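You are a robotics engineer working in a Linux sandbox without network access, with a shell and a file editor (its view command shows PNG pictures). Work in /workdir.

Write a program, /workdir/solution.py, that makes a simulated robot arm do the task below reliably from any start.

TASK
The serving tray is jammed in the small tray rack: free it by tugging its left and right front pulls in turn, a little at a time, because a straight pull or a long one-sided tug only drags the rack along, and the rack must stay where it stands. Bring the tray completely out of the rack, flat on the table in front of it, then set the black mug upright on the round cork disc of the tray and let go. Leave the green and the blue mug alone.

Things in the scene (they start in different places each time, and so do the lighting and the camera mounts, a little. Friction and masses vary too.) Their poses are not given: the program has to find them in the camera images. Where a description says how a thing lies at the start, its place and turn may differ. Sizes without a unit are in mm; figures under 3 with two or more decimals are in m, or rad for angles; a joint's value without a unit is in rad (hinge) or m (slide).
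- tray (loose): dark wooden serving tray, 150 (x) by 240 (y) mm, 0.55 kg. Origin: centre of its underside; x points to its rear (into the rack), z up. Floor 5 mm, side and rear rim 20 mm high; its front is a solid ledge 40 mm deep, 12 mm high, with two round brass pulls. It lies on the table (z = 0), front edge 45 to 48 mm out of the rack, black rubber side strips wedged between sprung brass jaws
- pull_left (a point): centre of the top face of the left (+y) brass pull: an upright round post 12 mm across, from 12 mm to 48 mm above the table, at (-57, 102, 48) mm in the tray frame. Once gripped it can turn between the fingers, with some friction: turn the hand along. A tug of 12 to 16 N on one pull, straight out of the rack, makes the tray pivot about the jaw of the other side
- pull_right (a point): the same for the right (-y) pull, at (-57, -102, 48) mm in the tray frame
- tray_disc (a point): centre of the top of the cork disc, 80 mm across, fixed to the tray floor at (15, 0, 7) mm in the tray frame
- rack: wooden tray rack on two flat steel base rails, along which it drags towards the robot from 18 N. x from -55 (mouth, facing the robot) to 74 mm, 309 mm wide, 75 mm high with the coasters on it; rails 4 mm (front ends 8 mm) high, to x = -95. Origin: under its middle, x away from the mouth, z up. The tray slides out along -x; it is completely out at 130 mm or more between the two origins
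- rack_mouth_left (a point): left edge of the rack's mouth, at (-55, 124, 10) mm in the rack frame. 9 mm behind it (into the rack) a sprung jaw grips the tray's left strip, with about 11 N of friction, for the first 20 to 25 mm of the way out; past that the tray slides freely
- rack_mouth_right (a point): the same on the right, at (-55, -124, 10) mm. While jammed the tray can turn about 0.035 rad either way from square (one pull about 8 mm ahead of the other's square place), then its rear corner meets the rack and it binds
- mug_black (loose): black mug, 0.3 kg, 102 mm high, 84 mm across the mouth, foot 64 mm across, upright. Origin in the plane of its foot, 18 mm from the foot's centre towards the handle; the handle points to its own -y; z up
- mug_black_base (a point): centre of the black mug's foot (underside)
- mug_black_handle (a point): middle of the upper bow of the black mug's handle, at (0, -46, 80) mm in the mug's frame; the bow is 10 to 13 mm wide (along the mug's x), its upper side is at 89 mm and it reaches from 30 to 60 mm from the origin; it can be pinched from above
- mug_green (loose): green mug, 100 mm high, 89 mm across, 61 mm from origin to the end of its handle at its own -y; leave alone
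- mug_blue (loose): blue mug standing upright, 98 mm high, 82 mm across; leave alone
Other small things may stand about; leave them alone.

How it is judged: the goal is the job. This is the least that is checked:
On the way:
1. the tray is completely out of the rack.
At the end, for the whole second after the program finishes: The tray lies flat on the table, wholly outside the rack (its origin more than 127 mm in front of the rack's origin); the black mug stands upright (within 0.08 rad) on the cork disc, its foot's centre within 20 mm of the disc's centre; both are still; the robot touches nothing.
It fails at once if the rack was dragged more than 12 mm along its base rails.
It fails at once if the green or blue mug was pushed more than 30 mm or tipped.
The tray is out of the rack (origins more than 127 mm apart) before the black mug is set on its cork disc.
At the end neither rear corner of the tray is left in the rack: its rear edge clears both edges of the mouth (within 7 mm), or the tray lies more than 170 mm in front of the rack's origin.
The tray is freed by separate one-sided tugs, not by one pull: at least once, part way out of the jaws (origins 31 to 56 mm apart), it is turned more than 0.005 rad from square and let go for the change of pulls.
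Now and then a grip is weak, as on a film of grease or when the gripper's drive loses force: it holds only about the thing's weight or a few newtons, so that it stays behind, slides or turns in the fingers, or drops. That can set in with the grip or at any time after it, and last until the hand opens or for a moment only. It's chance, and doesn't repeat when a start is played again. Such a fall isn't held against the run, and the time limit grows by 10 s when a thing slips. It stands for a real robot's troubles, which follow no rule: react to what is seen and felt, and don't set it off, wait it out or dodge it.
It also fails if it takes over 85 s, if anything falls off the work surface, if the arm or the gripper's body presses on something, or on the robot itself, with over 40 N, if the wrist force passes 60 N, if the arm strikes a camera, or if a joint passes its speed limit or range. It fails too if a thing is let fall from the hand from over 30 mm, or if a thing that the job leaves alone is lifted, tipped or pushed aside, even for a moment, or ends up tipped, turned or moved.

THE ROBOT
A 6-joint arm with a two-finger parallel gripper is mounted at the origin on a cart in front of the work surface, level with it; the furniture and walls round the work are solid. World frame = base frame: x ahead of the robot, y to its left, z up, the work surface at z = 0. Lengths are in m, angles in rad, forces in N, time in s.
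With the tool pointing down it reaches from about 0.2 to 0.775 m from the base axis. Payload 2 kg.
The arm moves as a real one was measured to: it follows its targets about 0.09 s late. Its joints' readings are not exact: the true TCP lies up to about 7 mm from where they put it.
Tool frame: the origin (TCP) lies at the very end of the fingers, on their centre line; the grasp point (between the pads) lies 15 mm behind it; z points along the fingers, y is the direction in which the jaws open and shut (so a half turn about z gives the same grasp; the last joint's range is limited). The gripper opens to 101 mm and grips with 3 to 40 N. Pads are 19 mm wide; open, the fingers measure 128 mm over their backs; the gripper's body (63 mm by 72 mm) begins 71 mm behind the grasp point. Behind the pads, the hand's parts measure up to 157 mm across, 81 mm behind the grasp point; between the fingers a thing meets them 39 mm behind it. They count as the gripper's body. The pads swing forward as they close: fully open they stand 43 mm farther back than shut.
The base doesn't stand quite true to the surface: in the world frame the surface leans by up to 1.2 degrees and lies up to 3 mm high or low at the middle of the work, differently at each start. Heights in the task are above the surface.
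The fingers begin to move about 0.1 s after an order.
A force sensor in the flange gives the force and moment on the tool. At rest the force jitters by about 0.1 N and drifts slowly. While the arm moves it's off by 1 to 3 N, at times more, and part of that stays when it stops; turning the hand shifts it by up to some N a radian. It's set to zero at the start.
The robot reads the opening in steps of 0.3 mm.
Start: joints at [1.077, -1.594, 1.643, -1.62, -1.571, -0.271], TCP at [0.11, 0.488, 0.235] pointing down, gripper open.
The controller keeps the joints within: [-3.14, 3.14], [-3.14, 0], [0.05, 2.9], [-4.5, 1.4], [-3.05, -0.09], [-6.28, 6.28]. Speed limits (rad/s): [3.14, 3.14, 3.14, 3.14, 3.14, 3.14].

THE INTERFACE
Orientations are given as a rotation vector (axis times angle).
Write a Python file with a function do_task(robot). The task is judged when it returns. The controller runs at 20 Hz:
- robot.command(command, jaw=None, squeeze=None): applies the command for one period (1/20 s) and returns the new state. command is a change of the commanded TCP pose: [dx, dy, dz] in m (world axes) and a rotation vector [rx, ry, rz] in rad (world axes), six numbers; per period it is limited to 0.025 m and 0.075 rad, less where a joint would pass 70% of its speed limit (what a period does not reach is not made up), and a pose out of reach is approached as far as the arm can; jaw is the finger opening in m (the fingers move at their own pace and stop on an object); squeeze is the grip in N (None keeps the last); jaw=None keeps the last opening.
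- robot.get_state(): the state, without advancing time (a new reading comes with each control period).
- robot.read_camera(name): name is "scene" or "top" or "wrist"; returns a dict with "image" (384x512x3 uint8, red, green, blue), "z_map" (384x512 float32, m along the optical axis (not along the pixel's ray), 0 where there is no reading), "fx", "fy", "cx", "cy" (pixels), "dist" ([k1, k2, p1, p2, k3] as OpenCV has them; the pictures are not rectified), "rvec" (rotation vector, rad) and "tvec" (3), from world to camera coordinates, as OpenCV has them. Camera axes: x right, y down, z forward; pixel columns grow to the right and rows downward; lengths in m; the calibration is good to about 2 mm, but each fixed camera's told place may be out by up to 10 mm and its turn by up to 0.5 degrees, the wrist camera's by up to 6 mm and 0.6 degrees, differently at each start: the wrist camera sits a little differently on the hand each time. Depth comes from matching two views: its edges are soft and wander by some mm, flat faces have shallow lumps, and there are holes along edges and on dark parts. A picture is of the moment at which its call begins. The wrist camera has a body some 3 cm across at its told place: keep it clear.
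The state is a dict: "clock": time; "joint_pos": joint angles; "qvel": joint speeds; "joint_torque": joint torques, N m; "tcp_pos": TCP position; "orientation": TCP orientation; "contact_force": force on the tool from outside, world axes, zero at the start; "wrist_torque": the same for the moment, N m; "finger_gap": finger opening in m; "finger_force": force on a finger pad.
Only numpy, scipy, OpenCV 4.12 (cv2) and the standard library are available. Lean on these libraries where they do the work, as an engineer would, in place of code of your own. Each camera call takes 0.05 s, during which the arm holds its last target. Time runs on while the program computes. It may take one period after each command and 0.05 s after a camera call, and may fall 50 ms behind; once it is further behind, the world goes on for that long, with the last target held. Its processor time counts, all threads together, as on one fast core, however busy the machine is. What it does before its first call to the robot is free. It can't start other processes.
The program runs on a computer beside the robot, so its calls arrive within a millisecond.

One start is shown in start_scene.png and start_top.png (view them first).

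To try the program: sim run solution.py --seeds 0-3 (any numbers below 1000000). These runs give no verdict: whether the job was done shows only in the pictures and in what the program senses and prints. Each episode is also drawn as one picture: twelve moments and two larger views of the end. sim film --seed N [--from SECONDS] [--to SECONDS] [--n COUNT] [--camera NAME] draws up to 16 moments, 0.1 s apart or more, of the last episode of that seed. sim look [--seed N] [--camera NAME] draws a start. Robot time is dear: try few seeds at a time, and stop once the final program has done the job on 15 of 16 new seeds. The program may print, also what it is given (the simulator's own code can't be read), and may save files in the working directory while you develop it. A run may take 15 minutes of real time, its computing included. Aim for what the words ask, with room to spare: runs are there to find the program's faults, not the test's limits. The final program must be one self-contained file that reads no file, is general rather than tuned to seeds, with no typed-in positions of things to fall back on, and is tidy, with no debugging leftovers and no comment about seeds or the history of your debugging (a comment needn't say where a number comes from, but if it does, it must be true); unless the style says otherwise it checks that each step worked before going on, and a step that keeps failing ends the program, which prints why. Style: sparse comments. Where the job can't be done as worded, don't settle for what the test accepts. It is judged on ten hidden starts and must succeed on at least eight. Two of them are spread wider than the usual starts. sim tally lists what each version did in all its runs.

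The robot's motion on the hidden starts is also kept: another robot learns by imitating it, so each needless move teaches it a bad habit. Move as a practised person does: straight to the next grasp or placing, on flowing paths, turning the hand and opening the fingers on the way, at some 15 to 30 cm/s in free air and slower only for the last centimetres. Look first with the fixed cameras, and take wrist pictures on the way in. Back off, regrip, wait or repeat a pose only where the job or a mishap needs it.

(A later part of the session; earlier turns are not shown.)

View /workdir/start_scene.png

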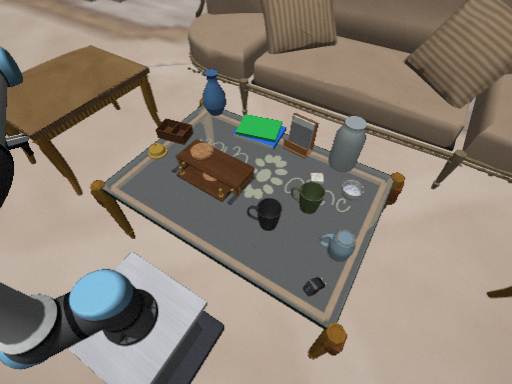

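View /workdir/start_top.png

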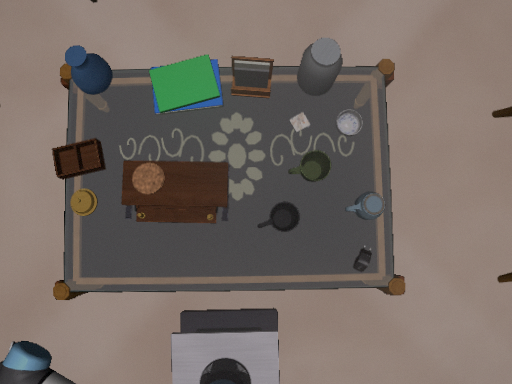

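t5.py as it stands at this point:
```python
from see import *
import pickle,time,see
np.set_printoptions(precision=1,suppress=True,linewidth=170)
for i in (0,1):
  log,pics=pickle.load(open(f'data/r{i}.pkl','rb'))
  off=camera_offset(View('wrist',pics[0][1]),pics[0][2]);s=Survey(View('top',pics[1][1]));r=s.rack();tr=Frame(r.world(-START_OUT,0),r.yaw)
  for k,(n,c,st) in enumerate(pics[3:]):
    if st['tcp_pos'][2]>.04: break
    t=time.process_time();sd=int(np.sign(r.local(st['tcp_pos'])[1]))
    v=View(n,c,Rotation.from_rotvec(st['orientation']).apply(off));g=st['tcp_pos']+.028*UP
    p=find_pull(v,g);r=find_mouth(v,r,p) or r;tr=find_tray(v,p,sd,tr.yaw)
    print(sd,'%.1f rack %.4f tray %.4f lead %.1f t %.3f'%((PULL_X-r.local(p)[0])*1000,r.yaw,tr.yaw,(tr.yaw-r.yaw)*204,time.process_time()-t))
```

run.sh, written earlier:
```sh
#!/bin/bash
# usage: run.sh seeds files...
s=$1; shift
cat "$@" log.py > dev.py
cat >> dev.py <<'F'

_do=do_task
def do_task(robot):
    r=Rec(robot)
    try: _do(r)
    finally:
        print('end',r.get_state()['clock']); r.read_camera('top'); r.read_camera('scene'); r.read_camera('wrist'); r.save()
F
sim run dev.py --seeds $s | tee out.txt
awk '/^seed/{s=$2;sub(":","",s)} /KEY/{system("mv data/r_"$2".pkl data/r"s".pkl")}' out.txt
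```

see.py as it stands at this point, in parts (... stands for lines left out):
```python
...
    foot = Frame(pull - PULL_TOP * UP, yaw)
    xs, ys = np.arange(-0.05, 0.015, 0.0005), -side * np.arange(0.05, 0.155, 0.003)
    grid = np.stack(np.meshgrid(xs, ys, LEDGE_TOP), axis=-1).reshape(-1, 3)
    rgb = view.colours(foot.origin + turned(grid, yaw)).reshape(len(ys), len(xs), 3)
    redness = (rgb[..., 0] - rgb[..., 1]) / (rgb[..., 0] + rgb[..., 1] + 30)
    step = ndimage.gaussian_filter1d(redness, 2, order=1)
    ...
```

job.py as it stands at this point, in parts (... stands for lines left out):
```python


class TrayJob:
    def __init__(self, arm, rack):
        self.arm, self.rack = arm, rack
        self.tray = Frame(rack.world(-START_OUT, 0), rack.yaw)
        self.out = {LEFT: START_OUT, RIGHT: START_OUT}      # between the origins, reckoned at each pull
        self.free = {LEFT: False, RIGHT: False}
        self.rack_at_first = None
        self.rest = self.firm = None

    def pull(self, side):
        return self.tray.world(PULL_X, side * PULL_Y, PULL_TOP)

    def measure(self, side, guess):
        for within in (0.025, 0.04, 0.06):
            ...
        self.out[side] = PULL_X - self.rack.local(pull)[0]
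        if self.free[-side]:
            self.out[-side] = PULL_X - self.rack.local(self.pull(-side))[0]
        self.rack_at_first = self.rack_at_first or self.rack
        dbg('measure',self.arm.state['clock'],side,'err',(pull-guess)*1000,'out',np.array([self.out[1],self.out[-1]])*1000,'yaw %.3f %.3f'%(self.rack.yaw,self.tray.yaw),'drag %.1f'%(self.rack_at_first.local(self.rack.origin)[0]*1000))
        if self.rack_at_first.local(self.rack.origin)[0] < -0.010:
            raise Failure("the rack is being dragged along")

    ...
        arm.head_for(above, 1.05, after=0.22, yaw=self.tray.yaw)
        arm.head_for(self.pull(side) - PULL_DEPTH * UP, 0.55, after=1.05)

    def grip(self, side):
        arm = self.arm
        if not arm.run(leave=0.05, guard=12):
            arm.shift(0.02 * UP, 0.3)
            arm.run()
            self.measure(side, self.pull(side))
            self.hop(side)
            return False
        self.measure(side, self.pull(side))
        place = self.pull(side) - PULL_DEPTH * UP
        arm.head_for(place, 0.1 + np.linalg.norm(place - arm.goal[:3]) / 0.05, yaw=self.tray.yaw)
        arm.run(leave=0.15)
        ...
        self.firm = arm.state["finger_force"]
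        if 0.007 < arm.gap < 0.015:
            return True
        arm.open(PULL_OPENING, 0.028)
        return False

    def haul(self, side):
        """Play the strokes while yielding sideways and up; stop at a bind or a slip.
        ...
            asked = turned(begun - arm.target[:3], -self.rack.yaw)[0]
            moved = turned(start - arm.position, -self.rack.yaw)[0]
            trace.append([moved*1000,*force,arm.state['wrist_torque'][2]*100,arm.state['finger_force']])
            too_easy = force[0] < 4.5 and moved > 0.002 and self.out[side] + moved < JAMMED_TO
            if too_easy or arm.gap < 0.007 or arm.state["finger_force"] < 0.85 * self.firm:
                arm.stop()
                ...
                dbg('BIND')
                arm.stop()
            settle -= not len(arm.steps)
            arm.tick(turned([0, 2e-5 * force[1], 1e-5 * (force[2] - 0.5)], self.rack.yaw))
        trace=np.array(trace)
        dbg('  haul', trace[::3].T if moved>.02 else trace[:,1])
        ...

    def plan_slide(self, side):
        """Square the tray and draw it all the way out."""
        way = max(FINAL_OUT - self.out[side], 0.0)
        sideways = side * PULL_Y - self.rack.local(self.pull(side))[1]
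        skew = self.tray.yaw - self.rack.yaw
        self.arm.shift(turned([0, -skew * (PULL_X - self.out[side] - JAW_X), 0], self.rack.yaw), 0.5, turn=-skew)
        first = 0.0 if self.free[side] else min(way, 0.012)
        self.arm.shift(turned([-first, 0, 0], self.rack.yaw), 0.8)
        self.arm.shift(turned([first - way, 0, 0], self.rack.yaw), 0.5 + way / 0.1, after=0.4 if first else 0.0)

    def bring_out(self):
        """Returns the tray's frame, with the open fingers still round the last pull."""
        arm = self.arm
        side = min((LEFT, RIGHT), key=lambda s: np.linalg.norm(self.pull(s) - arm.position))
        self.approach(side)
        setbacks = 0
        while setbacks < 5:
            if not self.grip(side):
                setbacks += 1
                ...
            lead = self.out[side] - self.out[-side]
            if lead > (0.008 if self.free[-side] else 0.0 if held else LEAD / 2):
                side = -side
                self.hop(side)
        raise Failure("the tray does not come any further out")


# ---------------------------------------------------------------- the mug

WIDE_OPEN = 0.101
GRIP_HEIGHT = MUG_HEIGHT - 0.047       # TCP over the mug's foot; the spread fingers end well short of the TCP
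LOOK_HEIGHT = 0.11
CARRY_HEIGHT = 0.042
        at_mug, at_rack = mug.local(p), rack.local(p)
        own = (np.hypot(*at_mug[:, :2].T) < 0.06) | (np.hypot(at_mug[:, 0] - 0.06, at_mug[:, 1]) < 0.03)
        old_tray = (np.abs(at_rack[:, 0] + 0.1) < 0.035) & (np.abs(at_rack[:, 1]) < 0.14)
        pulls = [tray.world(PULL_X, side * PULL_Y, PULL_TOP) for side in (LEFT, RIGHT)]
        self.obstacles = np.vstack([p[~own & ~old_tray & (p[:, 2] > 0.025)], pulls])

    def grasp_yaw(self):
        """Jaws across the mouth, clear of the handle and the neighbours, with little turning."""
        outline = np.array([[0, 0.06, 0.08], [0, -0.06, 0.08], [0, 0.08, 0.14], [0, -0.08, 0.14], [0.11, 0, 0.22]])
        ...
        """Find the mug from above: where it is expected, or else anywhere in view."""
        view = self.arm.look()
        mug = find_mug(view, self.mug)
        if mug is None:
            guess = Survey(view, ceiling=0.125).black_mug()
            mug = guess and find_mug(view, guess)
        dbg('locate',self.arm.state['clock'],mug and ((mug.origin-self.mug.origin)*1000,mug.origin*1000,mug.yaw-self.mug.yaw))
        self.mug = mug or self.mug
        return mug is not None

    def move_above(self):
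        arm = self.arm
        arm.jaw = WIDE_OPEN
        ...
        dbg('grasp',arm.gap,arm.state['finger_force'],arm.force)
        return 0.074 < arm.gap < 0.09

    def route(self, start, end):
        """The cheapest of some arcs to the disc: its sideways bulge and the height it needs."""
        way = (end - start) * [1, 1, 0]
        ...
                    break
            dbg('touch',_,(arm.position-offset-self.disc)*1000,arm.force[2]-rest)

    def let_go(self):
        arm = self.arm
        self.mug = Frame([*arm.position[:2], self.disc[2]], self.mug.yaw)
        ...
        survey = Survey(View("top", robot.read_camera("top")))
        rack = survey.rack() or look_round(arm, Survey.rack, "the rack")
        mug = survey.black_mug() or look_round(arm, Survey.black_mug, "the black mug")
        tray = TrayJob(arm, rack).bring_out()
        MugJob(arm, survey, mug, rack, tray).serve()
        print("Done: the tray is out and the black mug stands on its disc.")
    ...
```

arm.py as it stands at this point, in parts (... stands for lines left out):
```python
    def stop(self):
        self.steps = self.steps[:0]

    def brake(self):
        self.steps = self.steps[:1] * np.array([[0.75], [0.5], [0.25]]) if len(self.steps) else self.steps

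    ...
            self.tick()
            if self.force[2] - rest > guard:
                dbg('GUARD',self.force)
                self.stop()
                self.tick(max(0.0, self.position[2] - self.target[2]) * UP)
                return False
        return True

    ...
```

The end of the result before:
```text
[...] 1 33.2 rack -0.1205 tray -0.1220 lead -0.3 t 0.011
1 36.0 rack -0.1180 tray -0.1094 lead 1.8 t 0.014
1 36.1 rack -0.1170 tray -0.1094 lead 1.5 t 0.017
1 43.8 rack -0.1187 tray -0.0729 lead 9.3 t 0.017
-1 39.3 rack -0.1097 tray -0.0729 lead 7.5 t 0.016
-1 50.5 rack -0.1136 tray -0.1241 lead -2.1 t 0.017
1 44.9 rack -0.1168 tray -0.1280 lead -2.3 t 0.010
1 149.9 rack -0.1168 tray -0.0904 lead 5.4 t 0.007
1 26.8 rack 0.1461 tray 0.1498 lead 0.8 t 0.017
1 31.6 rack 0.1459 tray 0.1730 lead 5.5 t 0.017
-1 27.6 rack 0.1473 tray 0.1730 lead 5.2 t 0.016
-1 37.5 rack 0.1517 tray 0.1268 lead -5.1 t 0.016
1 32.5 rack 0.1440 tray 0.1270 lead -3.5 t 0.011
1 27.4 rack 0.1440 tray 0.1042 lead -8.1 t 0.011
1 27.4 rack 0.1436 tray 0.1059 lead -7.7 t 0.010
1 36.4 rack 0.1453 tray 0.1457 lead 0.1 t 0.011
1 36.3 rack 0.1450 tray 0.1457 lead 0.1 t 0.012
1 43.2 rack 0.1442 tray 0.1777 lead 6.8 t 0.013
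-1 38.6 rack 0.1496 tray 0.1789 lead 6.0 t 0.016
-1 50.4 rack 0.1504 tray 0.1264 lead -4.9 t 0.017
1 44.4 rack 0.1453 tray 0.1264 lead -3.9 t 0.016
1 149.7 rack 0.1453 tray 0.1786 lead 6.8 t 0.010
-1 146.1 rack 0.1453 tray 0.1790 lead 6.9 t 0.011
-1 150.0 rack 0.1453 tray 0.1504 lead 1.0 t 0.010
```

```bash
cd /workdir; python3 - <<'E'
s=open('see.py').read()
s=s.replace('''    rgb = view.colours(foot''','''    table = foot.local(view.level(foot.origin[2], 0.007)[::5])
    if len(table) > 400:
        grid[:, 2] += grid[:, :2] @ fit_plane(table)[:2]
    rgb = view.colours(foot''')
open('see.py','w').write(s)

s=open('job.py').read()
s=s.replace('''    def __init__(self, arm, rack):
        self.arm, self.rack = arm, rack
''','''    def __init__(self, arm, rack, slope):
        self.arm, self.rack, self.slope = arm, rack, slope
''').replace("TrayJob(arm, rack)","TrayJob(arm, rack, survey.plane[:2])")
s=s.replace("        self.rack_at_first = None\n","        self.pull_z, self.rack_at_first = {}, {}\n")
s=s.replace('''        return self.tray.world(PULL_X, side * PULL_Y, PULL_TOP)
''','''        x, y, z = self.tray.world(PULL_X, side * PULL_Y, PULL_TOP)
        return np.array([x, y, self.pull_z.get(side, z)])
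''')
s=s.replace("        self.rack_at_first = self.rack_at_first or self.rack\n","        self.pull_z[side] = pull[2]\n        dragged = -self.rack_at_first.setdefault(side, self.rack).local(self.rack.origin)[0]\n")
s=s.replace("self.rack_at_first.local(self.rack.origin)[0]*1000","dragged*1000").replace("self.rack_at_first.local(self.rack.origin)[0] < -0.010","dragged > 0.010")
s=s.replace("too_easy = force[0] < 4.5","too_easy = force[0] < 6.5").replace("(force[2] - 0.5)","(force[2] + 0.5)")
a=s.index("        way = max(FINAL_OUT"); b=s.index("    def bring_out")
s=s[:a]+'''        way = max(FINAL_OUT - self.out[side], 0.0)
        outward = turned([-1.0, 0, 0], self.rack.yaw)
        outward[2] = outward[:2] @ self.slope
        skew = self.tray.yaw - self.rack.yaw
        sideways = np.clip(-skew * (PULL_X - self.out[side] - JAW_X), -0.004, 0.004)
        self.arm.shift(turned([0, sideways, 0], self.rack.yaw), 0.55, turn=-skew)
        in_jaw = 0.0 if self.free[side] else min(way, 0.012)
        self.arm.shift(in_jaw * outward, 0.8)
        self.arm.shift((way - in_jaw) * outward, 0.5 + way / 0.11, after=0.4 if in_jaw else 0.0)

'''+s[b:]
# look once per grip
a=s.index("    def grip(self"); b=s.index("        place = self.pull(side) - PULL_DEPTH")
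s=s[:a]+'''    def arrive(self, side):
        """Finish the way down round a pull, and measure it there."""
        for _ in range(3):
            if self.arm.run(leave=0.05, guard=12):
                return self.measure(side, self.pull(side))
            self.arm.shift(0.02 * UP, 0.3)
            self.arm.run()
            self.measure(side, self.pull(side))
            self.hop(side)
        raise Failure("the fingers keep meeting something on the way down to the pull")

    def grip(self, side):
        arm = self.arm
'''+s[b:]
s=s.replace('''        self.approach(side)
''','''        self.approach(side)
        self.arrive(side)
''').replace('''                self.hop(side)
        raise Failure("the tray does''','''                self.hop(side)
                self.arrive(side)
        raise Failure("the tray does''').replace('''        arm.open(PULL_OPENING, 0.028)
''','''        arm.open(PULL_OPENING, 0.028)
        self.measure(side, self.pull(side))
''')
s=s.replace("GRIP_HEIGHT = MUG_HEIGHT - 0.047       # TCP over the mug's foot; the spread fingers end well short of the TCP","GRIP_HEIGHT = MUG_HEIGHT - GRIP_DEPTH")
a=s.index("        pulls = [tray.world"); b=s.index("    def grasp_yaw")
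s=s[:a]+'''        self.obstacles = p[~own & ~old_tray & (p[:, 2] > 0.025)]
        self.surveyed_at = mug.origin
        self.table_edge = np.percentile(survey.points[survey.bare][:, 0], 0.5)

'''+s[b:]
s=s.replace('''        self.mug = mug or self.mug
        return mug is not None
''','''        if mug is None:
            return False
        if self.surveyed_at is not None:
            # Seen by both cameras, the mug shows how far the fixed one is out.
            self.obstacles[:, :2] += np.clip(mug.origin - self.surveyed_at, -0.02, 0.02)[:2]
        self.mug, self.surveyed_at = mug, None
        return True
''')
a=s.index("    def route("); b=s.index("    def let_go")
s=s[:a]+'''    def route(self, turn):
        """A short, low curve to the disc: the path, the height it needs and its length."""
        cell, corner = 0.005, np.array([0.0, -1.1])
        pulls = [self.tray.world(PULL_X, side * PULL_Y, PULL_TOP) for side in (LEFT, RIGHT)]
        things = np.vstack([self.obstacles, pulls])
        tops = np.zeros((220, 440), np.float32)
        np.maximum.at(tops, tuple(((things[:, :2] - corner) / cell).astype(int).T), np.float32(things[:, 2]))

        start, way = self.mug.origin, (self.disc - self.mug.origin) * [1, 1, 0]
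        across = np.cross(UP, way)

        def curve(s, early, late):
            return s * way + 3 * s * (1 - s) * ((1 - s) * early + s * late) * across

        def highest(places, radius):
            n = round(radius / cell)
            grown = cv2.dilate(tops, np.uint8(np.hypot(*np.mgrid[-n:n + 1, -n:n + 1]) <= n))
            return grown[tuple(((places[..., :2] - corner) / cell).astype(int).T)].max(axis=0)

        s = np.linspace(0, 1, 40)[:, None]
        bends = np.mgrid[-0.6:0.61:0.05, -0.6:0.61:0.05].reshape(2, -1)
        paths = start + curve(s, *bends[..., None, None])
        handles = paths + turned([HANDLE_REACH - 0.018, 0, 0], self.mug.yaw + s * turn)
        needs = np.max([highest(paths, MUG_RADIUS + 0.008) + 0.025,
                        highest(paths[:, 2:], MUG_RADIUS + 0.018) - 0.015,
                        highest(handles[:, 1:], 0.03)], axis=0).clip(CARRY_HEIGHT)
        lengths = np.linalg.norm(np.diff(paths, axis=1), axis=2).sum(axis=1)
        overhang = (self.table_edge + 0.05 - paths[..., 0].min(axis=1)).clip(0)
        too_far = (np.linalg.norm(paths, axis=2).max(axis=1) - max(0.75, np.linalg.norm(start))).clip(0)
        best = np.argmin(lengths + 3 * needs + 20 * overhang + 100 * too_far)
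        dbg('route',bends[:,best]*100,needs[best],lengths[best],np.linalg.norm(way),'turn',turn)
        return lambda s: np.c_[curve(s, *bends[:, best]), s * turn], needs[best], lengths[best]

    def carry(self):
        """Lift the mug and bring it over the disc, handle clear of the rack; False if it leaves the fingers."""
        arm = self.arm
        gap = arm.gap
        from_rack = wrap(self.mug.yaw - self.tray.yaw)
        turn = np.copysign(max(0.0, 0.9 - abs(from_rack)), from_rack)
        path, height, length = self.route(turn)
        rise = max(self.mug.origin[2], self.tray.origin[2]) + height - self.mug.origin[2]
        lifting = 0.3 + rise / 0.2
        arm.shift(rise * UP, lifting)
        arm.follow(path, 0.35 + length / 0.21, after=lifting - 0.25)
        handle_in_hand = self.mug.yaw - arm.target[3]
        trace=[]
        while len(arm.steps) > 3 and arm.gap > gap - 0.01:
            arm.tick()
            trace.append([arm.gap*1000,arm.state['finger_force'],arm.force[2]])
        self.mug.yaw = arm.target[3] + handle_in_hand
        if np.ptp(np.array(trace)[4:,1].tolist() or [0,9])>2: dbg('WEAK',np.array(trace).T)
        if arm.gap > gap - 0.01:
            return True
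        arm.brake()
        return False

    def set_down(self):
        arm = self.arm
        sag = find_sag(arm.look(), Frame(arm.position, arm.target[3]))
        dbg('sag',sag)
        sag = 0.02 if sag is None else abs(sag)
        arm.head_for(self.disc + (GRIP_HEIGHT + sag + 0.001) * UP, 0.35 + (arm.goal[2] - GRIP_HEIGHT) / 0.2)
        if arm.run(guard=6):
            arm.tick()
            rest = arm.force[2]
            for _ in range(100):
                arm.tick(-0.0003 * UP)
                if arm.force[2] - rest > 2.5:
                    break
            dbg('touch',_,(arm.position-self.disc-GRIP_HEIGHT*UP)*1000,arm.force[2]-rest)
            arm.ease()

'''+s[b:]
open('job.py','w').write(s)
s=open('arm.py').read()
s=s.replace('''                self.stop()
                self.tick(max(0.0, self.position[2] - self.target[2]) * UP)
''','''                self.ease()
''').replace('''    def brake(''','''    def ease(self):
        """Stop, and take back the descent that the arm has yet to follow."""
        self.stop()
        self.tick(max(0.0, self.position[2] - self.target[2]) * UP)

    def brake(''')
open('arm.py','w').write(s)
E
python3 t5.py | head -16; ./run.sh 0,3,4,6 see.py arm.py job.py
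```

```text
1 26.1 rack -0.1166 tray -0.1084 lead 1.7 t 0.025
1 26.1 rack -0.1151 tray -0.1084 lead 1.4 t 0.024
1 26.0 rack -0.1144 tray -0.1084 lead 1.2 t 0.022
1 31.9 rack -0.1144 tray -0.0819 lead 6.6 t 0.022
-1 25.3 rack -0.1149 tray -0.0816 lead 6.8 t 0.023
-1 37.7 rack -0.1144 tray -0.1401 lead -5.2 t 0.022
1 33.2 rack -0.1205 tray -0.1369 lead -3.3 t 0.021
1 36.0 rack -0.1180 tray -0.1238 lead -1.2 t 0.021
1 36.1 rack -0.1170 tray -0.1238 lead -1.4 t 0.024
1 43.8 rack -0.1187 tray -0.0881 lead 6.2 t 0.022
-1 39.3 rack -0.1097 tray -0.0889 lead 4.2 t 0.023
-1 50.5 rack -0.1136 tray -0.1409 lead -5.6 t 0.023
1 44.9 rack -0.1168 tray -0.1413 lead -5.0 t 0.022
1 149.9 rack -0.1168 tray -0.0992 lead 3.6 t 0.018
1 26.8 rack 0.1461 tray 0.1432 lead -0.6 t 0.024
1 31.6 rack 0.1459 tray 0.1659 lead 4.1 t 0.022
seed 0: ran (29.5 s)
  peaks (forces smoothed over 0.04 s; joint_speed as a share of its limit): {'wrist_N': 14.72, 'joint_speed': 0.35}
  printed:
    measure 2.85 1 err [-7.7  5.3  2.6] out [25.8 26.5] yaw -0.116 -0.104 drag -0.0
    measure 3.6 1 err [-0.  -1.2  0.6] out [26.1 26.5] yaw -0.115 -0.107 drag -0.5
      haul [-2.9 -2.6 -0.9  2.8  8.6 12.3 12.  12.  13.3 13.6 13.8 13.9 13.7 13.6]
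    measure 4.95 1 err [ 2.  -0.4  0.6] out [31.9 26.5] yaw -0.115 -0.080 drag -0.5
    measure 6.55 -1 err [-2.6  0.6 -2.5] out [31.9 25.3] yaw -0.112 -0.080 drag -0.0
      haul [-2.9 -2.4 -0.4  2.9  8.5  9.5 10.4 10.9 11.2 12.  12.5 12.8 13.4 13.3 13.3 13.4 13.8 13.9]
    measure 8.1 -1 err [2.2 0.2 1.1] out [31.9 37.7] yaw -0.113 -0.139 drag 0.0
    measure 9.7 1 err [ 2.1 -0.4  0.1] out [33.  37.7] yaw -0.119 -0.139 drag -0.0
    SLIP True 0.009622 34.10363685339689 [[  1.4  10.8   1.7  -5.6 -14.   34.8]
     [  2.4  11.3   1.3  -4.8 -13.4  34.8]
     [  3.8   5.4   2.1  -0.8 -14.   34.8]]
    measure 10.75 1 err [ 4.1 -0.1 -0. ] out [35.9 37.7] yaw -0.121 -0.128 drag 0.1
      haul [-2.7 -2.5 -1.3  2.   7.1 11.  11.4 11.1 11.9 12.2 12.3 12.7 12.2 13.  13.9]
    measure 12.2 1 err [ 1.9 -0.2  0.9] out [43.2 37.7] yaw -0.119 -0.093 drag 0.1
    measure 13.8 -1 err [-2.2  0.6 -0.5] out [43.2 38.9] yaw -0.110 -0.093 drag 0.4
      haul [-1.5 -1.1  0.1  3.2  7.5 10.5 10.4 11.3 11.6 11.8 11.9 12.  -4.4  2.3  3.3  3.3  3.7]
    measure 15.3 -1 err [ 0.6 -0.4 -0.2] out [43.2 50. ] yaw -0.113 -0.141 drag 0.5
    measure 16.9 1 err [ 2.5 -0.5 -0.5] out [44.4 49.3] yaw -0.117 -0.141 drag 0.1
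      haul [[  0.    0.1   1.4   5.4  10.5  19.1  30.1  43.4  58.2  73.1  86.5  96.9 103.4]
     [  0.1   2.8   7.    1.    1.5   0.9   1.    1.7   0.6   1.7   1.4   0.7   1.3]
     [ -1.1  -1.4  -0.1   1.1   0.9  -0.2  -0.1   0.5   0.7  -0.2   0.1  -0.5   0.2]
     [ -0.5  -2.3  -4.1  -1.3  -0.7  -1.2  -1.6  -1.   -0.8  -1.4  -0.7  -0.5  -0.5]
     [-12.2 -15.1  -9.1  -3.2  -1.7  -1.4  -1.3  -0.5   0.   -0.8  -3.4  -2.1  -2.4]
     [ 34.4  34.5  34.7  35.1  35.2  35.2  35.2  35.2  35.2  35.2  35.3  35.2  35.2]]
    measure 19.5 1 err [ 0.3  0.  -0.2] out [149.7 145.6] yaw -0.117 -0.097 drag 0.1
    locate 22.15 (array([-0.6,  1.8, -3.9]), array([ 545.4, -454.2,   -3.9]), 0.019091387765608703)
    grasp 0.081504 34.73776858183555 [ 3.6 -1.2  5.2]
    route [-15.  10.] 0.0582828 0.4532134470141809 0.44664935768978326 turn 0.0
    sag 0.00021331667422634648
    touch 9 [-0.1  0.1 -1.5] 5.761637315967449
    locate 28.0 (array([ 0.3, -0.8, -1.9]), array([525.7,  -8.7,   8.7]), 0.007182169277953676)
    MISS [ 0.3 -0.7 -1.9]
    Done: the tray is out and the black mug stands on its disc.
    end 28.05
    KEY 720483
seed 3: ran (26.6 s, 0.05 s of it while the program computed)
  peaks (forces smoothed over 0.04 s; joint_speed as a share of its limit): {'wrist_N': 13.27, 'joint_speed': 0.53}
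  printed:
    measure 2.8 1 err [-2.6 12.9 -0.9] out [25.2 26.5] yaw 0.044 0.033 drag -0.0
    measure 3.55 1 err [ 0.2 -1.   0.3] out [26.2 26.5] yaw 0.042 0.033 drag -0.9
      haul [-2.1 -2.  -0.2  3.5  8.8 11.2 11.7 11.1 11.7 11.9 12.2 12.8 13.1 12.9]
    measure 4.9 1 err [ 1.9 -0.1  0.5] out [32.1 26.5] yaw 0.042 0.059 drag -0.9
    measure 6.5 -1 err [-2.2  0.2 -1.3] out [32.1 28.7] yaw 0.043 0.062 drag -0.0
      haul [-2.3 -1.7  0.3  3.4  9.3 10.8 11.2 10.8 11.4 11.9 11.6 13.  12.9 12.7 13.  12.9]
    measure 7.95 -1 err [1.9 0.2 0.8] out [32.1 37.7] yaw 0.046 0.016 drag 0.5
    measure 9.55 1 err [ 1.6 -0.   0.1] out [32.9 37.7] yaw 0.037 0.016 drag -0.2
      haul [-2.5 -2.2 -0.4  2.3  7.   9.8  9.8 10.2 10.6 10.1 10.6 11.3 11.1 10.8 11.4 12.3  9.7]
    measure 11.05 1 err [2.  0.2 0.9] out [43.4 37.7] yaw 0.038 0.066 drag -0.2
    measure 12.65 -1 err [-2.2  0.1  0. ] out [43.4 38.8] yaw 0.045 0.066 drag 0.4
      haul [-1.8 -1.4 -0.3  2.6  7.   9.7  9.8  9.7 10.8 10.3 10.5 -4.   1.7  1.   1.9  2.8  2.7]
    measure 14.15 -1 err [ 0.2 -0.4 -0.7] out [43.4 50.7] yaw 0.043 0.013 drag 0.7
    measure 15.75 1 err [ 2.4 -0.  -0.8] out [44.7 50.9] yaw 0.041 0.011 drag -0.3
      haul [[  0.    0.2   1.5   5.2  10.3  18.9  30.   43.2  58.   72.9  86.2  96.7 103.2]
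     [ -0.3   3.3   6.3   0.7   2.1   1.7   2.    1.9   1.3   1.4   2.2   0.8   1.5]
     [ -0.3   0.1   0.9   0.9   0.3   1.    0.8   0.1   0.4   0.4   1.1   1.8   0.4]
     [  0.2  -2.4  -2.5  -0.4  -1.6  -0.4  -0.5  -1.7  -1.4  -0.8  -0.7  -0.9  -0.9]
     [ -0.9  -5.2  -3.4   4.5  10.5  13.8  12.8  12.3  10.8   9.3  11.8  10.6   9.7]
     [ 34.5  34.6  34.8  35.2  35.1  35.1  35.1  35.1  35.1  35.1  35.1  35.1  35.1]]
    measure 18.35 1 err [ 0.2 -0.1 -0.1] out [149.8 144.4] yaw 0.041 0.067 drag -0.3
    locate 20.3 (array([ 2.9, 14.7, -6.9]), array([ 396.9, -229.3,   -6.9]), 0.017983039251839417)
    grasp 0.081504 28.577027323126458 [-1.5  0.5 10.1]
    route [-30. -15.] 0.042 0.3434215856224867 0.3193961729806323 turn 0.0
    sag 0.00041600198127873106
    touch 0 [-0.3  0.1  1.2] 3.2420681268112523
    locate 25.1 (array([ 0.9, -0.3,  0.3]), array([554.1,  48.9,   4.6]), -0.0008559576569751037)
    MISS [ 0.7 -0.2  0.3]
    Done: the tray is out and the black mug stands on its disc.
    end 25.15
    KEY 820224
seed 4: ran (29.5 s)
  peaks (forces smoothed over 0.04 s; joint_speed as a share of its limit): {'wrist_N': 12.72, 'joint_speed': 0.19}
  printed:
    measure 2.65 1 err [ 2.4  1.4 -0.8] out [24.1 26.5] yaw -0.094 -0.103 drag -0.0
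    measure 3.4 1 err [ 0.2 -1.1  0.4] out [25.1 26.5] yaw -0.093 -0.103 drag -1.4
      haul [-2.7 -2.4 -0.9  2.4  7.2  9.4  9.7 10.8 11.1 11.2 11.1 11.  11.4 12.  11.9]
    measure 4.8 1 err [ 1.8 -0.1  0.4] out [32.  26.5] yaw -0.096 -0.072 drag -0.8
    measure 6.4 -1 err [-2.9  0.5  0.9] out [32.  27.6] yaw -0.093 -0.070 drag -0.0
      haul [-1.5 -0.9  0.8  3.8  8.6  9.1 10.  10.4 10.5 11.8 11.2 11.2 11.  10.9 11.6 11.6 11.5]
    measure 7.9 -1 err [1.7 0.1 0.7] out [32.  38.1] yaw -0.089 -0.119 drag 0.6
    measure 9.5 1 err [ 3.  -0.7  0.2] out [32.7 38.1] yaw -0.096 -0.117 drag -0.5
    SLIP True 0.009622 34.083104375749826 [[ 1.   3.7  2.   0.6 -9.3 34.3]
     [ 1.7  4.   1.7  0.3 -8.3 34.3]
     [ 2.8  4.   2.1  0.5 -8.2 34.3]]
    measure 10.5 1 err [ 5.4  0.2 -0.4] out [32.8 38.1] yaw -0.096 -0.120 drag -0.6
    SLIP False 0.010188 34.05627440661192 [[ 0.1 -0.3 -0.   1.6 -8.9 34.1]
     [ 0.2  2.4 -0.1 -0.6 -7.1 32.4]
     [ 0.5  3.1  0.3 -0.1 -7.8 26.5]]
    measure 11.4 1 err [ 2.   0.2 -0.2] out [32.9 38.1] yaw -0.098 -0.120 drag -0.6
      haul [-2.2 -1.8 -0.5  3.   7.7  9.9  9.3 10.  10.2 10.4 10.3 10.5 10.2 10.2 10.4 10.2 11.1]
    measure 12.9 1 err [1.4 0.1 0.5] out [44.1 38.1] yaw -0.094 -0.067 drag -0.5
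    measure 14.5 -1 err [-3.1  0.6 -0.1] out [44.1 39.2] yaw -0.089 -0.066 drag 0.6
      haul [-1.5 -1.3  0.2  3.2  8.1  9.7  9.9 10.   9.8  9.5 10.1 -5.6  2.8  2.8  3.5  3.   3.2]
    measure 16.0 -1 err [ 0.5 -0.7  0.1] out [44.1 50.8] yaw -0.094 -0.120 drag 0.8
    measure 17.6 1 err [ 3.2 -0.6 -0.2] out [45.2 51.2] yaw -0.093 -0.122 drag -0.4
      haul [[  0.    0.1   2.    5.2  10.2  18.8  29.8  42.9  57.7  72.4  85.7  96.1 102.6]
     [ -2.1   3.3   2.2   1.1   1.4   2.    2.4   2.2   1.2   1.    1.3   1.2   0.8]
     [ -1.3  -0.1   0.4  -0.5  -0.8  -0.6  -0.8  -0.7  -0.4  -0.3   0.   -1.5  -1.1]
     [  4.2  -1.    0.9  -0.1  -0.   -0.7  -0.8  -0.8  -0.7  -0.5  -1.2  -0.7  -0.8]
     [ -7.9  -9.9  -0.1   0.4   6.8   9.8   9.5   8.6   7.    6.7   5.1   6.7   5.7]
     [ 34.1  34.4  35.2  35.   35.   35.   35.   35.   35.   35.   35.   35.   35. ]]
    measure 20.2 1 err [ 0.1  0.1 -0.3] out [149.9 143.8] yaw -0.093 -0.063 drag -0.4
    locate 22.65 (array([8.6, 1.3, 1.1]), array([ 590.6, -302.7,    1.1]), -0.03200794516882688)
    grasp 0.082353 34.794382198560925 [6. 8. 7.]
    route [-10.  10.] 0.042 0.40930825612997807 0.4057027227665493 turn 0.0
    sag 0.0012497948986801843
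    touch 7 [-0.2  0.   0.1] 3.6105754609338025
    locate 28.0 (array([ 1. , -0.9, -1. ]), array([560.9, 100.8,   7.1]), 0.004880355984197893)
    MISS [ 0.9 -1.  -1. ]
    Done: the tray is out and the black mug stands on its disc.
    end 28.05
    KEY 712376
seed 6: ran (26.65 s)
  peaks (forces smoothed over 0.04 s; joint_speed as a share of its limit): {'wrist_N': 13.64, 'joint_speed': 0.22}
  printed:
    measure 2.95 1 err [ 3.5 11.   0.4] out [23.7 26.5] yaw -0.014 -0.016 drag -0.0
    measure 3.7 1 err [ 0.3 -0.8  0.3] out [24.4 26.5] yaw -0.014 -0.016 drag -0.9
      haul [-2.1 -1.6  0.2  3.4  8.8 11.2 11.4 11.9 11.4 11.4 12.1 12.3 12.2 12.8 12.9]
    measure 5.1 1 err [ 2.1 -0.1  0.7] out [32.  26.5] yaw -0.014 0.019 drag -0.8
    measure 6.7 -1 err [-3.3  0.2 -1.1] out [32.  26.1] yaw -0.014 0.020 drag -0.0
      haul [-1.5 -1.3  0.5  3.4  8.   9.8  9.9 10.2 11.1 11.2 12.  12.3 12.8 12.2 12.4 12.5 12.6 12.8]
    measure 8.25 -1 err [2.  0.4 0.9] out [32.  37.8] yaw -0.011 -0.037 drag 0.5
    measure 9.85 1 err [ 2.6 -0.1 -0. ] out [33.1 37.8] yaw -0.018 -0.039 drag -0.3
      haul [-2.4 -2.6 -1.4  1.8  7.3  9.9  9.9 10.2 10.3 10.1 11.1 11.5 10.6 10.1 11.1 10.4 11.1]
    measure 11.35 1 err [1.8 0.1 1.2] out [43.8 37.8] yaw -0.018 0.013 drag -0.1
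    measure 12.95 -1 err [-2.9  0.3  0.1] out [43.8 38.9] yaw -0.011 0.013 drag 0.4
      haul [-1.  -0.8  0.1  2.9  7.6  9.4  9.1 10.2  9.4 10.5  9.9 -1.9  1.2  1.9  1.8  2.4  2.7]
    measure 14.45 -1 err [ 0.4 -0.7 -0.1] out [43.8 50.9] yaw -0.014 -0.040 drag 0.7
    measure 16.05 1 err [ 3.  -0.1 -0.5] out [45.  51.2] yaw -0.014 -0.044 drag -0.3
      haul [[  0.    0.1   1.7   5.4  10.4  18.9  29.9  43.   57.7  72.4  85.7  96.1 102.6]
     [  0.7   4.3  -2.7   1.4   1.8   1.9   1.8   2.6   2.4   2.    1.    2.2   1.9]
     [ -0.4  -0.6   9.3   0.3   0.1   0.3   0.6   0.4   0.8   0.9  -0.3  -0.3  -0.3]
     [ -1.   -2.6  -1.8  -1.8  -1.3  -1.4  -0.7  -1.   -0.7   0.8  -0.2   0.4   1.2]
     [ 25.2  22.3  30.3  30.3  33.7  35.2  37.3  37.3  36.5  36.   36.2  36.7  36.9]
     [ 34.4  34.5  34.9  34.9  35.   35.1  35.1  35.2  35.2  35.2  35.2  35.2  35.2]]
    measure 18.65 1 err [ 0.3 -0.   0.1] out [149.7 144.7] yaw -0.014 0.010 drag -0.3
    locate 20.35 (array([3.8, 9.6, 0.1]), array([ 533.8, -246.4,    0.1]), 0.014294077743486122)
    grasp 0.082353 33.54262547740973 [ -0.7 -10.8   7.5]
    route [-5.  0.] 0.042 0.22797607940505907 0.22763599782058466 turn 0.0
    sag 0.0014425104139761113
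    touch 13 [-0.1 -0.  -1.4] 4.185374532896604
    locate 25.15 (array([ 0.8, -0.2, -2.1]), array([559.6, -20.5,   7.7]), -0.009290524810521728)
    MISS [ 0.9 -0.3 -2.1]
    Done: the tray is out and the black mug stands on its disc.
    end 25.2
    KEY 1090683
seed 0 drawn, picture: /workdir/pics/film_20_0.png
seed 3 drawn, picture: /workdir/pics/film_20_3.png
seed 4 drawn, picture: /workdir/pics/film_20_4.png
seed 6 drawn, picture: /workdir/pics/film_20_6.png
4 run
```

View /workdir/pics/film_20_4.png

```bash
cd /workdir; cat job.py; sim tally
```

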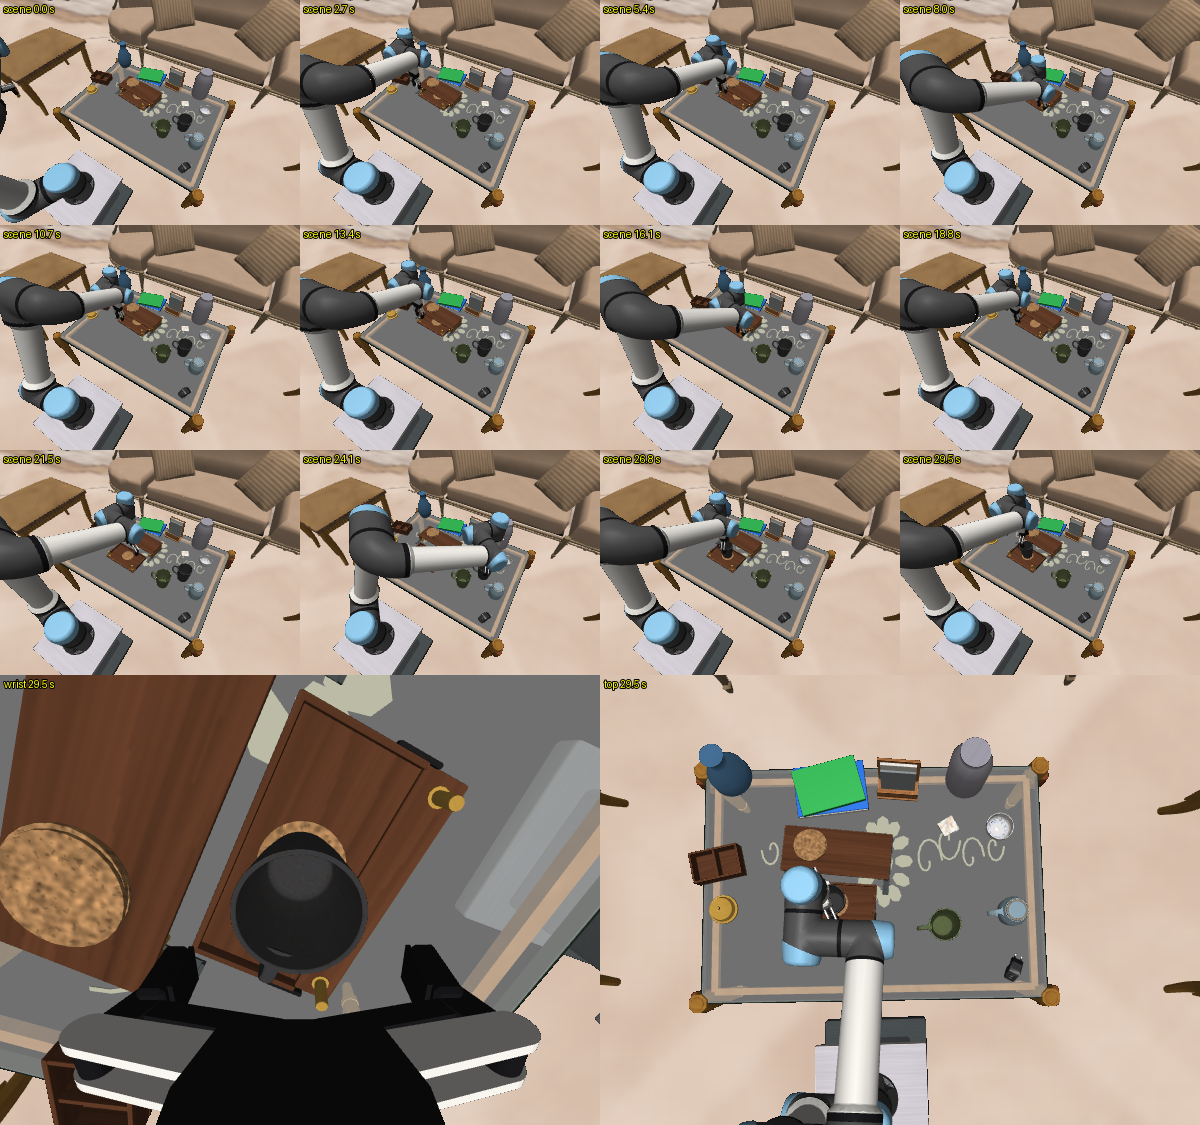

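```text

# ---------------------------------------------------------------- the tray

PULL_OPENING, PULL_DEPTH = 0.034, 0.028
LEAD = 0.0057           # how far a tug puts one pull ahead of the other
WIND_UP = 0.0013        # the arm's give under a tug
TUG_LIMIT = 17.3
JAMMED_TO, CLEAR_OUT, FINAL_OUT = 0.042, 0.138, 0.150


class TrayJob:
    def __init__(self, arm, rack, slope):
        self.arm, self.rack, self.slope = arm, rack, slope
        self.tray = Frame(rack.world(-START_OUT, 0), rack.yaw)
        self.out = {LEFT: START_OUT, RIGHT: START_OUT}      # between the origins, reckoned at each pull
        self.free = {LEFT: False, RIGHT: False}
        self.pull_z, self.rack_at_first = {}, {}
        self.rest = self.firm = None

    def pull(self, side):
        x, y, z = self.tray.world(PULL_X, side * PULL_Y, PULL_TOP)
        return np.array([x, y, self.pull_z.get(side, z)])

    def measure(self, side, guess):
        for within in (0.025, 0.04, 0.06):
            view = self.arm.look()
            pull = find_pull(view, guess, within)
            if pull is not None:
                break
        else:
            raise Failure("the wrist camera does not find the pull")
        self.rack = find_mouth(view, self.rack, pull) or self.rack
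        self.tray = find_tray(view, pull, side, self.tray.yaw)
        self.out[side] = PULL_X - self.rack.local(pull)[0]
        if self.free[-side]:
            self.out[-side] = PULL_X - self.rack.local(self.pull(-side))[0]
        self.pull_z[side] = pull[2]
        dragged = -self.rack_at_first.setdefault(side, self.rack).local(self.rack.origin)[0]
        dbg('measure',self.arm.state['clock'],side,'err',(pull-guess)*1000,'out',np.array([self.out[1],self.out[-1]])*1000,'yaw %.3f %.3f'%(self.rack.yaw,self.tray.yaw),'drag %.1f'%(dragged*1000))
        if dragged > 0.010:
            raise Failure("the rack is being dragged along")

    def approach(self, side):
        """From afar to just above a pull, with a look on the way in."""
        arm = self.arm
        arm.jaw, arm.squeeze = PULL_OPENING, 40
        above = self.pull(side) + 0.04 * UP
        arm.head_for(above, arm.time_to(above, self.tray.yaw), yaw=self.tray.yaw)
        arm.run(leave=0.3)
        self.measure(side, self.pull(side))
        arm.head_for(np.r_[self.pull(side)[:2], above[2]], 0.35, yaw=self.tray.yaw)
        arm.head_for(self.pull(side) - PULL_DEPTH * UP, 0.75)

    def hop(self, side):
        """Up, across and down to the other pull."""
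        arm = self.arm
        above = self.pull(side) + 0.018 * UP
        arm.shift((above[2] - arm.goal[2]) * UP, 0.45)
        arm.head_for(above, 1.05, after=0.22, yaw=self.tray.yaw)
        arm.head_for(self.pull(side) - PULL_DEPTH * UP, 0.55, after=1.05)

    def arrive(self, side):
        """Finish the way down round a pull, and measure it there."""
        for _ in range(3):
            if self.arm.run(leave=0.05, guard=12):
                return self.measure(side, self.pull(side))
            self.arm.shift(0.02 * UP, 0.3)
            self.arm.run()
            self.measure(side, self.pull(side))
            self.hop(side)
        raise Failure("the fingers keep meeting something on the way down to the pull")

    def grip(self, side):
        arm = self.arm
        place = self.pull(side) - PULL_DEPTH * UP
        arm.head_for(place, 0.1 + np.linalg.norm(place - arm.goal[:3]) / 0.05, yaw=self.tray.yaw)
        arm.run(leave=0.15)
        self.rest = arm.close(0.012)
        self.firm = arm.state["finger_force"]
        if 0.007 < arm.gap < 0.015:
            return True
        arm.open(PULL_OPENING, 0.028)
        self.measure(side, self.pull(side))
        return False

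    def haul(self, side):
        """Play the strokes while yielding sideways and up; stop at a bind or a slip.

        Returns whether the grip held, and the last resistance.
        """
        arm = self.arm
        start, begun = arm.position, arm.target[:3]
        settle = 2
        trace=[]
        while settle:
            force = turned(arm.force - self.rest, -self.rack.yaw)
            asked = turned(begun - arm.target[:3], -self.rack.yaw)[0]
            moved = turned(start - arm.position, -self.rack.yaw)[0]
            trace.append([moved*1000,*force,arm.state['wrist_torque'][2]*100,arm.state['finger_force']])
            too_easy = force[0] < 6.5 and moved > 0.002 and self.out[side] + moved < JAMMED_TO
            if too_easy or arm.gap < 0.007 or arm.state["finger_force"] < 0.85 * self.firm:
                arm.stop()
                dbg('SLIP',too_easy,arm.gap,self.firm,np.array(trace[-3:]))
                return False, force[0]
            if np.abs(force).max() > TUG_LIMIT and asked > 0.004:
                dbg('BIND')
                arm.stop()
            settle -= not len(arm.steps)
            arm.tick(turned([0, 2e-5 * force[1], 1e-5 * (force[2] + 0.5)], self.rack.yaw))
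        trace=np.array(trace)
        dbg('  haul', trace[::3].T if moved>.02 else trace[:,1])
        return True, force[0]

    def plan_tug(self, side):
        """Swing the pull about the far jaw until it leads the other one."""
        lever = PULL_Y + JAW_Y
        turn = np.clip(self.out[-side] - self.out[side] + LEAD, 0.002, 0.013) / (2 * PULL_Y)
        sideways = side * turn * (PULL_X - self.out[side] - JAW_X)
        self.arm.shift(turned([-turn * lever - WIND_UP, sideways, 0], self.rack.yaw), 0.4 + 7 * turn, turn=side * turn)

    def plan_slide(self, side):
        """Square the tray and draw it all the way out."""
        way = max(FINAL_OUT - self.out[side], 0.0)
        outward = turned([-1.0, 0, 0], self.rack.yaw)
        outward[2] = outward[:2] @ self.slope
        skew = self.tray.yaw - self.rack.yaw
        sideways = np.clip(-skew * (PULL_X - self.out[side] - JAW_X), -0.004, 0.004)
        self.arm.shift(turned([0, sideways, 0], self.rack.yaw), 0.55, turn=-skew)
        in_jaw = 0.0 if self.free[side] else min(way, 0.012)
        self.arm.shift(in_jaw * outward, 0.8)
        self.arm.shift((way - in_jaw) * outward, 0.5 + way / 0.11, after=0.4 if in_jaw else 0.0)

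    def bring_out(self):
        """Returns the tray's frame, with the open fingers still round the last pull."""
        arm = self.arm
        side = min((LEFT, RIGHT), key=lambda s: np.linalg.norm(self.pull(s) - arm.position))
        self.approach(side)
        self.arrive(side)
        setbacks = 0
        while setbacks < 5:
            if not self.grip(side):
                setbacks += 1
                continue
            before, start = self.out[side], arm.position
            (self.plan_slide if self.free[-side] else self.plan_tug)(side)
            held, resistance = self.haul(side)
            moved = turned(start - arm.position, -self.rack.yaw)[0]
            arm.open(PULL_OPENING, 0.02)
            self.measure(side, arm.position + PULL_DEPTH * UP)
            if min(self.out.values()) > CLEAR_OUT:
                return self.tray
            gain = self.out[side] - before
            held = held and gain > moved - 0.003
            setbacks = 0 if gain > 0.002 else setbacks + 1
            loose = held and resistance < 4.5 and self.out[side] > JAMMED_TO
            self.free[side] = loose or self.out[side] > 0.055
            lead = self.out[side] - self.out[-side]
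            if lead > (0.008 if self.free[-side] else 0.0 if held else LEAD / 2):
                side = -side
                self.hop(side)
                self.arrive(side)
        raise Failure("the tray does not come any further out")


# ---------------------------------------------------------------- the mug

WIDE_OPEN = 0.101
GRIP_HEIGHT = MUG_HEIGHT - GRIP_DEPTH
LOOK_HEIGHT = 0.11
CARRY_HEIGHT = 0.042


class MugJob:
    def __init__(self, arm, survey, mug, rack, tray):
        self.arm, self.mug, self.tray = arm, mug, tray
        self.disc = tray.world(DISC_X, 0, DISC_TOP)
        p = survey.points[survey.standing]
        at_mug, at_rack = mug.local(p), rack.local(p)
        own = (np.hypot(*at_mug[:, :2].T) < 0.06) | (np.hypot(at_mug[:, 0] - 0.06, at_mug[:, 1]) < 0.03)
        old_tray = (np.abs(at_rack[:, 0] + 0.1) < 0.035) & (np.abs(at_rack[:, 1]) < 0.14)
        self.obstacles = p[~own & ~old_tray & (p[:, 2] > 0.025)]
        self.surveyed_at = mug.origin
        self.table_edge = np.percentile(survey.points[survey.bare][:, 0], 0.5)

    def grasp_yaw(self):
        """Jaws across the mouth, clear of the handle and the neighbours, with little turning."""
        outline = np.array([[0, 0.06, 0.08], [0, -0.06, 0.08], [0, 0.08, 0.14], [0, -0.08, 0.14], [0.11, 0, 0.22]])
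        tree = cKDTree(self.obstacles[np.hypot(*(self.obstacles - self.mug.origin)[:, :2].T) < 0.2])
        now = self.arm.goal[3]

        def cost(yaw):
            askew = abs(wrap(2 * (yaw - self.mug.yaw))) / 2
            room = tree.query(self.mug.origin + turned(outline, yaw))[0].min()
            return abs(yaw - now) + 1.5 * askew ** 2 + 20 * (askew > 0.8) + 200 * max(0, 0.025 - room)

        return min(heading(self.mug.origin) + np.arange(-2.2, 2.21, 0.1), key=cost)

    def locate(self):
        """Find the mug from above: where it is expected, or else anywhere in view."""
        view = self.arm.look()
        mug = find_mug(view, self.mug)
        if mug is None:
            guess = Survey(view, ceiling=0.125).black_mug()
            mug = guess and find_mug(view, guess)
        dbg('locate',self.arm.state['clock'],mug and ((mug.origin-self.mug.origin)*1000,mug.origin*1000,mug.yaw-self.mug.yaw))
        if mug is None:
            return False
        if self.surveyed_at is not None:
            # Seen by both cameras, the mug shows how far the fixed one is out.
            self.obstacles[:, :2] += np.clip(mug.origin - self.surveyed_at, -0.02, 0.02)[:2]
        self.mug, self.surveyed_at = mug, None
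        return True

    def move_above(self):
        arm = self.arm
        arm.jaw = WIDE_OPEN
        above, yaw = np.r_[self.mug.origin[:2], LOOK_HEIGHT], self.grasp_yaw()
        rise = LOOK_HEIGHT - arm.goal[2]
        arm.shift(rise * UP, 0.2 + abs(rise) / 0.2)
        arm.head_for(above, arm.time_to(above, yaw), after=0.15 if rise > 0.03 else 0.0, yaw=yaw)
        arm.run(leave=0.25)

    def grasp(self):
        arm = self.arm
        above = np.r_[self.mug.origin[:2], arm.goal[2]]
        seconds = 0.3 + np.linalg.norm(above - arm.goal[:3]) / 0.15
        arm.head_for(above, seconds)
        arm.head_for(self.mug.origin + GRIP_HEIGHT * UP, 0.65, after=seconds - 0.3)
        if not arm.run(leave=0.05, guard=10):
            return False
        arm.squeeze = 25
        arm.close(2 * MUG_RADIUS)
        dbg('grasp',arm.gap,arm.state['finger_force'],arm.force)
        return 0.074 < arm.gap < 0.09

    def route(self, turn):
        """A short, low curve to the disc: the path, the height it needs and its length."""
        cell, corner = 0.005, np.array([0.0, -1.1])
        pulls = [self.tray.world(PULL_X, side * PULL_Y, PULL_TOP) for side in (LEFT, RIGHT)]
        things = np.vstack([self.obstacles, pulls])
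        tops = np.zeros((220, 440), np.float32)
        np.maximum.at(tops, tuple(((things[:, :2] - corner) / cell).astype(int).T), np.float32(things[:, 2]))

        start, way = self.mug.origin, (self.disc - self.mug.origin) * [1, 1, 0]
        across = np.cross(UP, way)

        def curve(s, early, late):
            return s * way + 3 * s * (1 - s) * ((1 - s) * early + s * late) * across

        def highest(places, radius):
            n = round(radius / cell)
            grown = cv2.dilate(tops, np.uint8(np.hypot(*np.mgrid[-n:n + 1, -n:n + 1]) <= n))
            return grown[tuple(((places[..., :2] - corner) / cell).astype(int).T)].max(axis=0)

        s = np.linspace(0, 1, 40)[:, None]
        bends = np.mgrid[-0.6:0.61:0.05, -0.6:0.61:0.05].reshape(2, -1)
        paths = start + curve(s, *bends[..., None, None])
        handles = paths + turned([HANDLE_REACH - 0.018, 0, 0], self.mug.yaw + s * turn)
        needs = np.max([highest(paths, MUG_RADIUS + 0.008) + 0.025,
                        highest(paths[:, 2:], MUG_RADIUS + 0.018) - 0.015,
                        highest(handles[:, 1:], 0.03)], axis=0).clip(CARRY_HEIGHT)
        lengths = np.linalg.norm(np.diff(paths, axis=1), axis=2).sum(axis=1)
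        overhang = (self.table_edge + 0.05 - paths[..., 0].min(axis=1)).clip(0)
        too_far = (np.linalg.norm(paths, axis=2).max(axis=1) - max(0.75, np.linalg.norm(start))).clip(0)
        best = np.argmin(lengths + 3 * needs + 20 * overhang + 100 * too_far)
        dbg('route',bends[:,best]*100,needs[best],lengths[best],np.linalg.norm(way),'turn',turn)
        return lambda s: np.c_[curve(s, *bends[:, best]), s * turn], needs[best], lengths[best]

    def carry(self):
        """Lift the mug and bring it over the disc, handle clear of the rack; False if it leaves the fingers."""
        arm = self.arm
        gap = arm.gap
        from_rack = wrap(self.mug.yaw - self.tray.yaw)
        turn = np.copysign(max(0.0, 0.9 - abs(from_rack)), from_rack)
        path, height, length = self.route(turn)
        rise = max(self.mug.origin[2], self.tray.origin[2]) + height - self.mug.origin[2]
        lifting = 0.3 + rise / 0.2
        arm.shift(rise * UP, lifting)
        arm.follow(path, 0.35 + length / 0.21, after=lifting - 0.25)
        handle_in_hand = self.mug.yaw - arm.target[3]
        trace=[]
        while len(arm.steps) > 3 and arm.gap > gap - 0.01:
            arm.tick()
            trace.append([arm.gap*1000,arm.state['finger_force'],arm.force[2]])
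        self.mug.yaw = arm.target[3] + handle_in_hand
        if np.ptp(np.array(trace)[4:,1].tolist() or [0,9])>2: dbg('WEAK',np.array(trace).T)
        if arm.gap > gap - 0.01:
            return True
        arm.brake()
        return False

    def set_down(self):
        arm = self.arm
        sag = find_sag(arm.look(), Frame(arm.position, arm.target[3]))
        dbg('sag',sag)
        sag = 0.02 if sag is None else abs(sag)
        arm.head_for(self.disc + (GRIP_HEIGHT + sag + 0.001) * UP, 0.35 + (arm.goal[2] - GRIP_HEIGHT) / 0.2)
        if arm.run(guard=6):
            arm.tick()
            rest = arm.force[2]
            for _ in range(100):
                arm.tick(-0.0003 * UP)
                if arm.force[2] - rest > 2.5:
                    break
            dbg('touch',_,(arm.position-self.disc-GRIP_HEIGHT*UP)*1000,arm.force[2]-rest)
            arm.ease()

    def let_go(self):
        arm = self.arm
        self.mug = Frame([*arm.position[:2], self.disc[2]], self.mug.yaw)
        arm.open(WIDE_OPEN, 0.095)
        arm.shift(max(0.0, LOOK_HEIGHT - arm.goal[2]) * UP, 0.5)
        arm.run()

    def serve(self):
        for _ in range(5):
            self.move_above()
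            if not self.locate():
                self.mug = look_round(self.arm, Survey.black_mug, "the black mug standing upright")
                continue
            if self.grasp() and self.carry():
                self.set_down()
            self.let_go()
            if self.locate():
                miss = self.mug.origin - self.disc
                dbg('MISS',miss*1000)
                if np.hypot(*miss[:2]) < 0.012 and abs(miss[2]) < 0.007:
                    return
        raise Failure("the black mug could not be stood on the disc")


def look_round(arm, find, what):
    for camera in ("top", "scene"):
        found = find(Survey(View(camera, arm.robot.read_camera(camera))))
        if found:
            return found
    raise Failure(f"the fixed cameras do not see {what}")


def do_task(robot):
    try:
        arm = Arm(robot)
        survey = Survey(View("top", robot.read_camera("top")))
        rack = survey.rack() or look_round(arm, Survey.rack, "the rack")
        mug = survey.black_mug() or look_round(arm, Survey.black_mug, "the black mug")
        tray = TrayJob(arm, rack, survey.plane[:2]).bring_out()
        MugJob(arm, survey, mug, rack, tray).serve()
        print("Done: the tray is out and the black mug stands on its disc.")
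    except Failure as why:
        print(f"Stopped: {why}.")
version 1, grab.py: 8 runs, on seeds 0-7; peak wrist force 0 N, highest fall 0 mm, largest shift of a thing to be left alone 0 mm
version 2, dev.py: 3 runs, on seeds 0-2; peak wrist force 3 N, highest fall 0 mm, largest shift of a thing to be left alone 0 mm
version 3, dev.py: 1 runs, on seeds 2; peak wrist force 61 N, highest fall 0 mm, largest shift of a thing to be left alone 0 mm
version 4, dev.py: 1 runs, on seeds 2; peak wrist force 1 N, highest fall 0 mm, largest shift of a thing to be left alone 0 mm
version 5, dev.py: 1 runs, on seeds 2; peak wrist force 16 N, highest fall 0 mm, largest shift of a thing to be left alone 0 mm
version 6, dev.py: 2 runs, on seeds 0-1; peak wrist force 38 N, highest fall 0 mm, largest shift of a thing to be left alone 0 mm
version 7, dev.py: 4 runs, on seeds 0,3-4,6; peak wrist force 15 N, highest fall 0 mm, largest shift of a thing to be left alone 0 mm
The program as it stands hasn't run.
```

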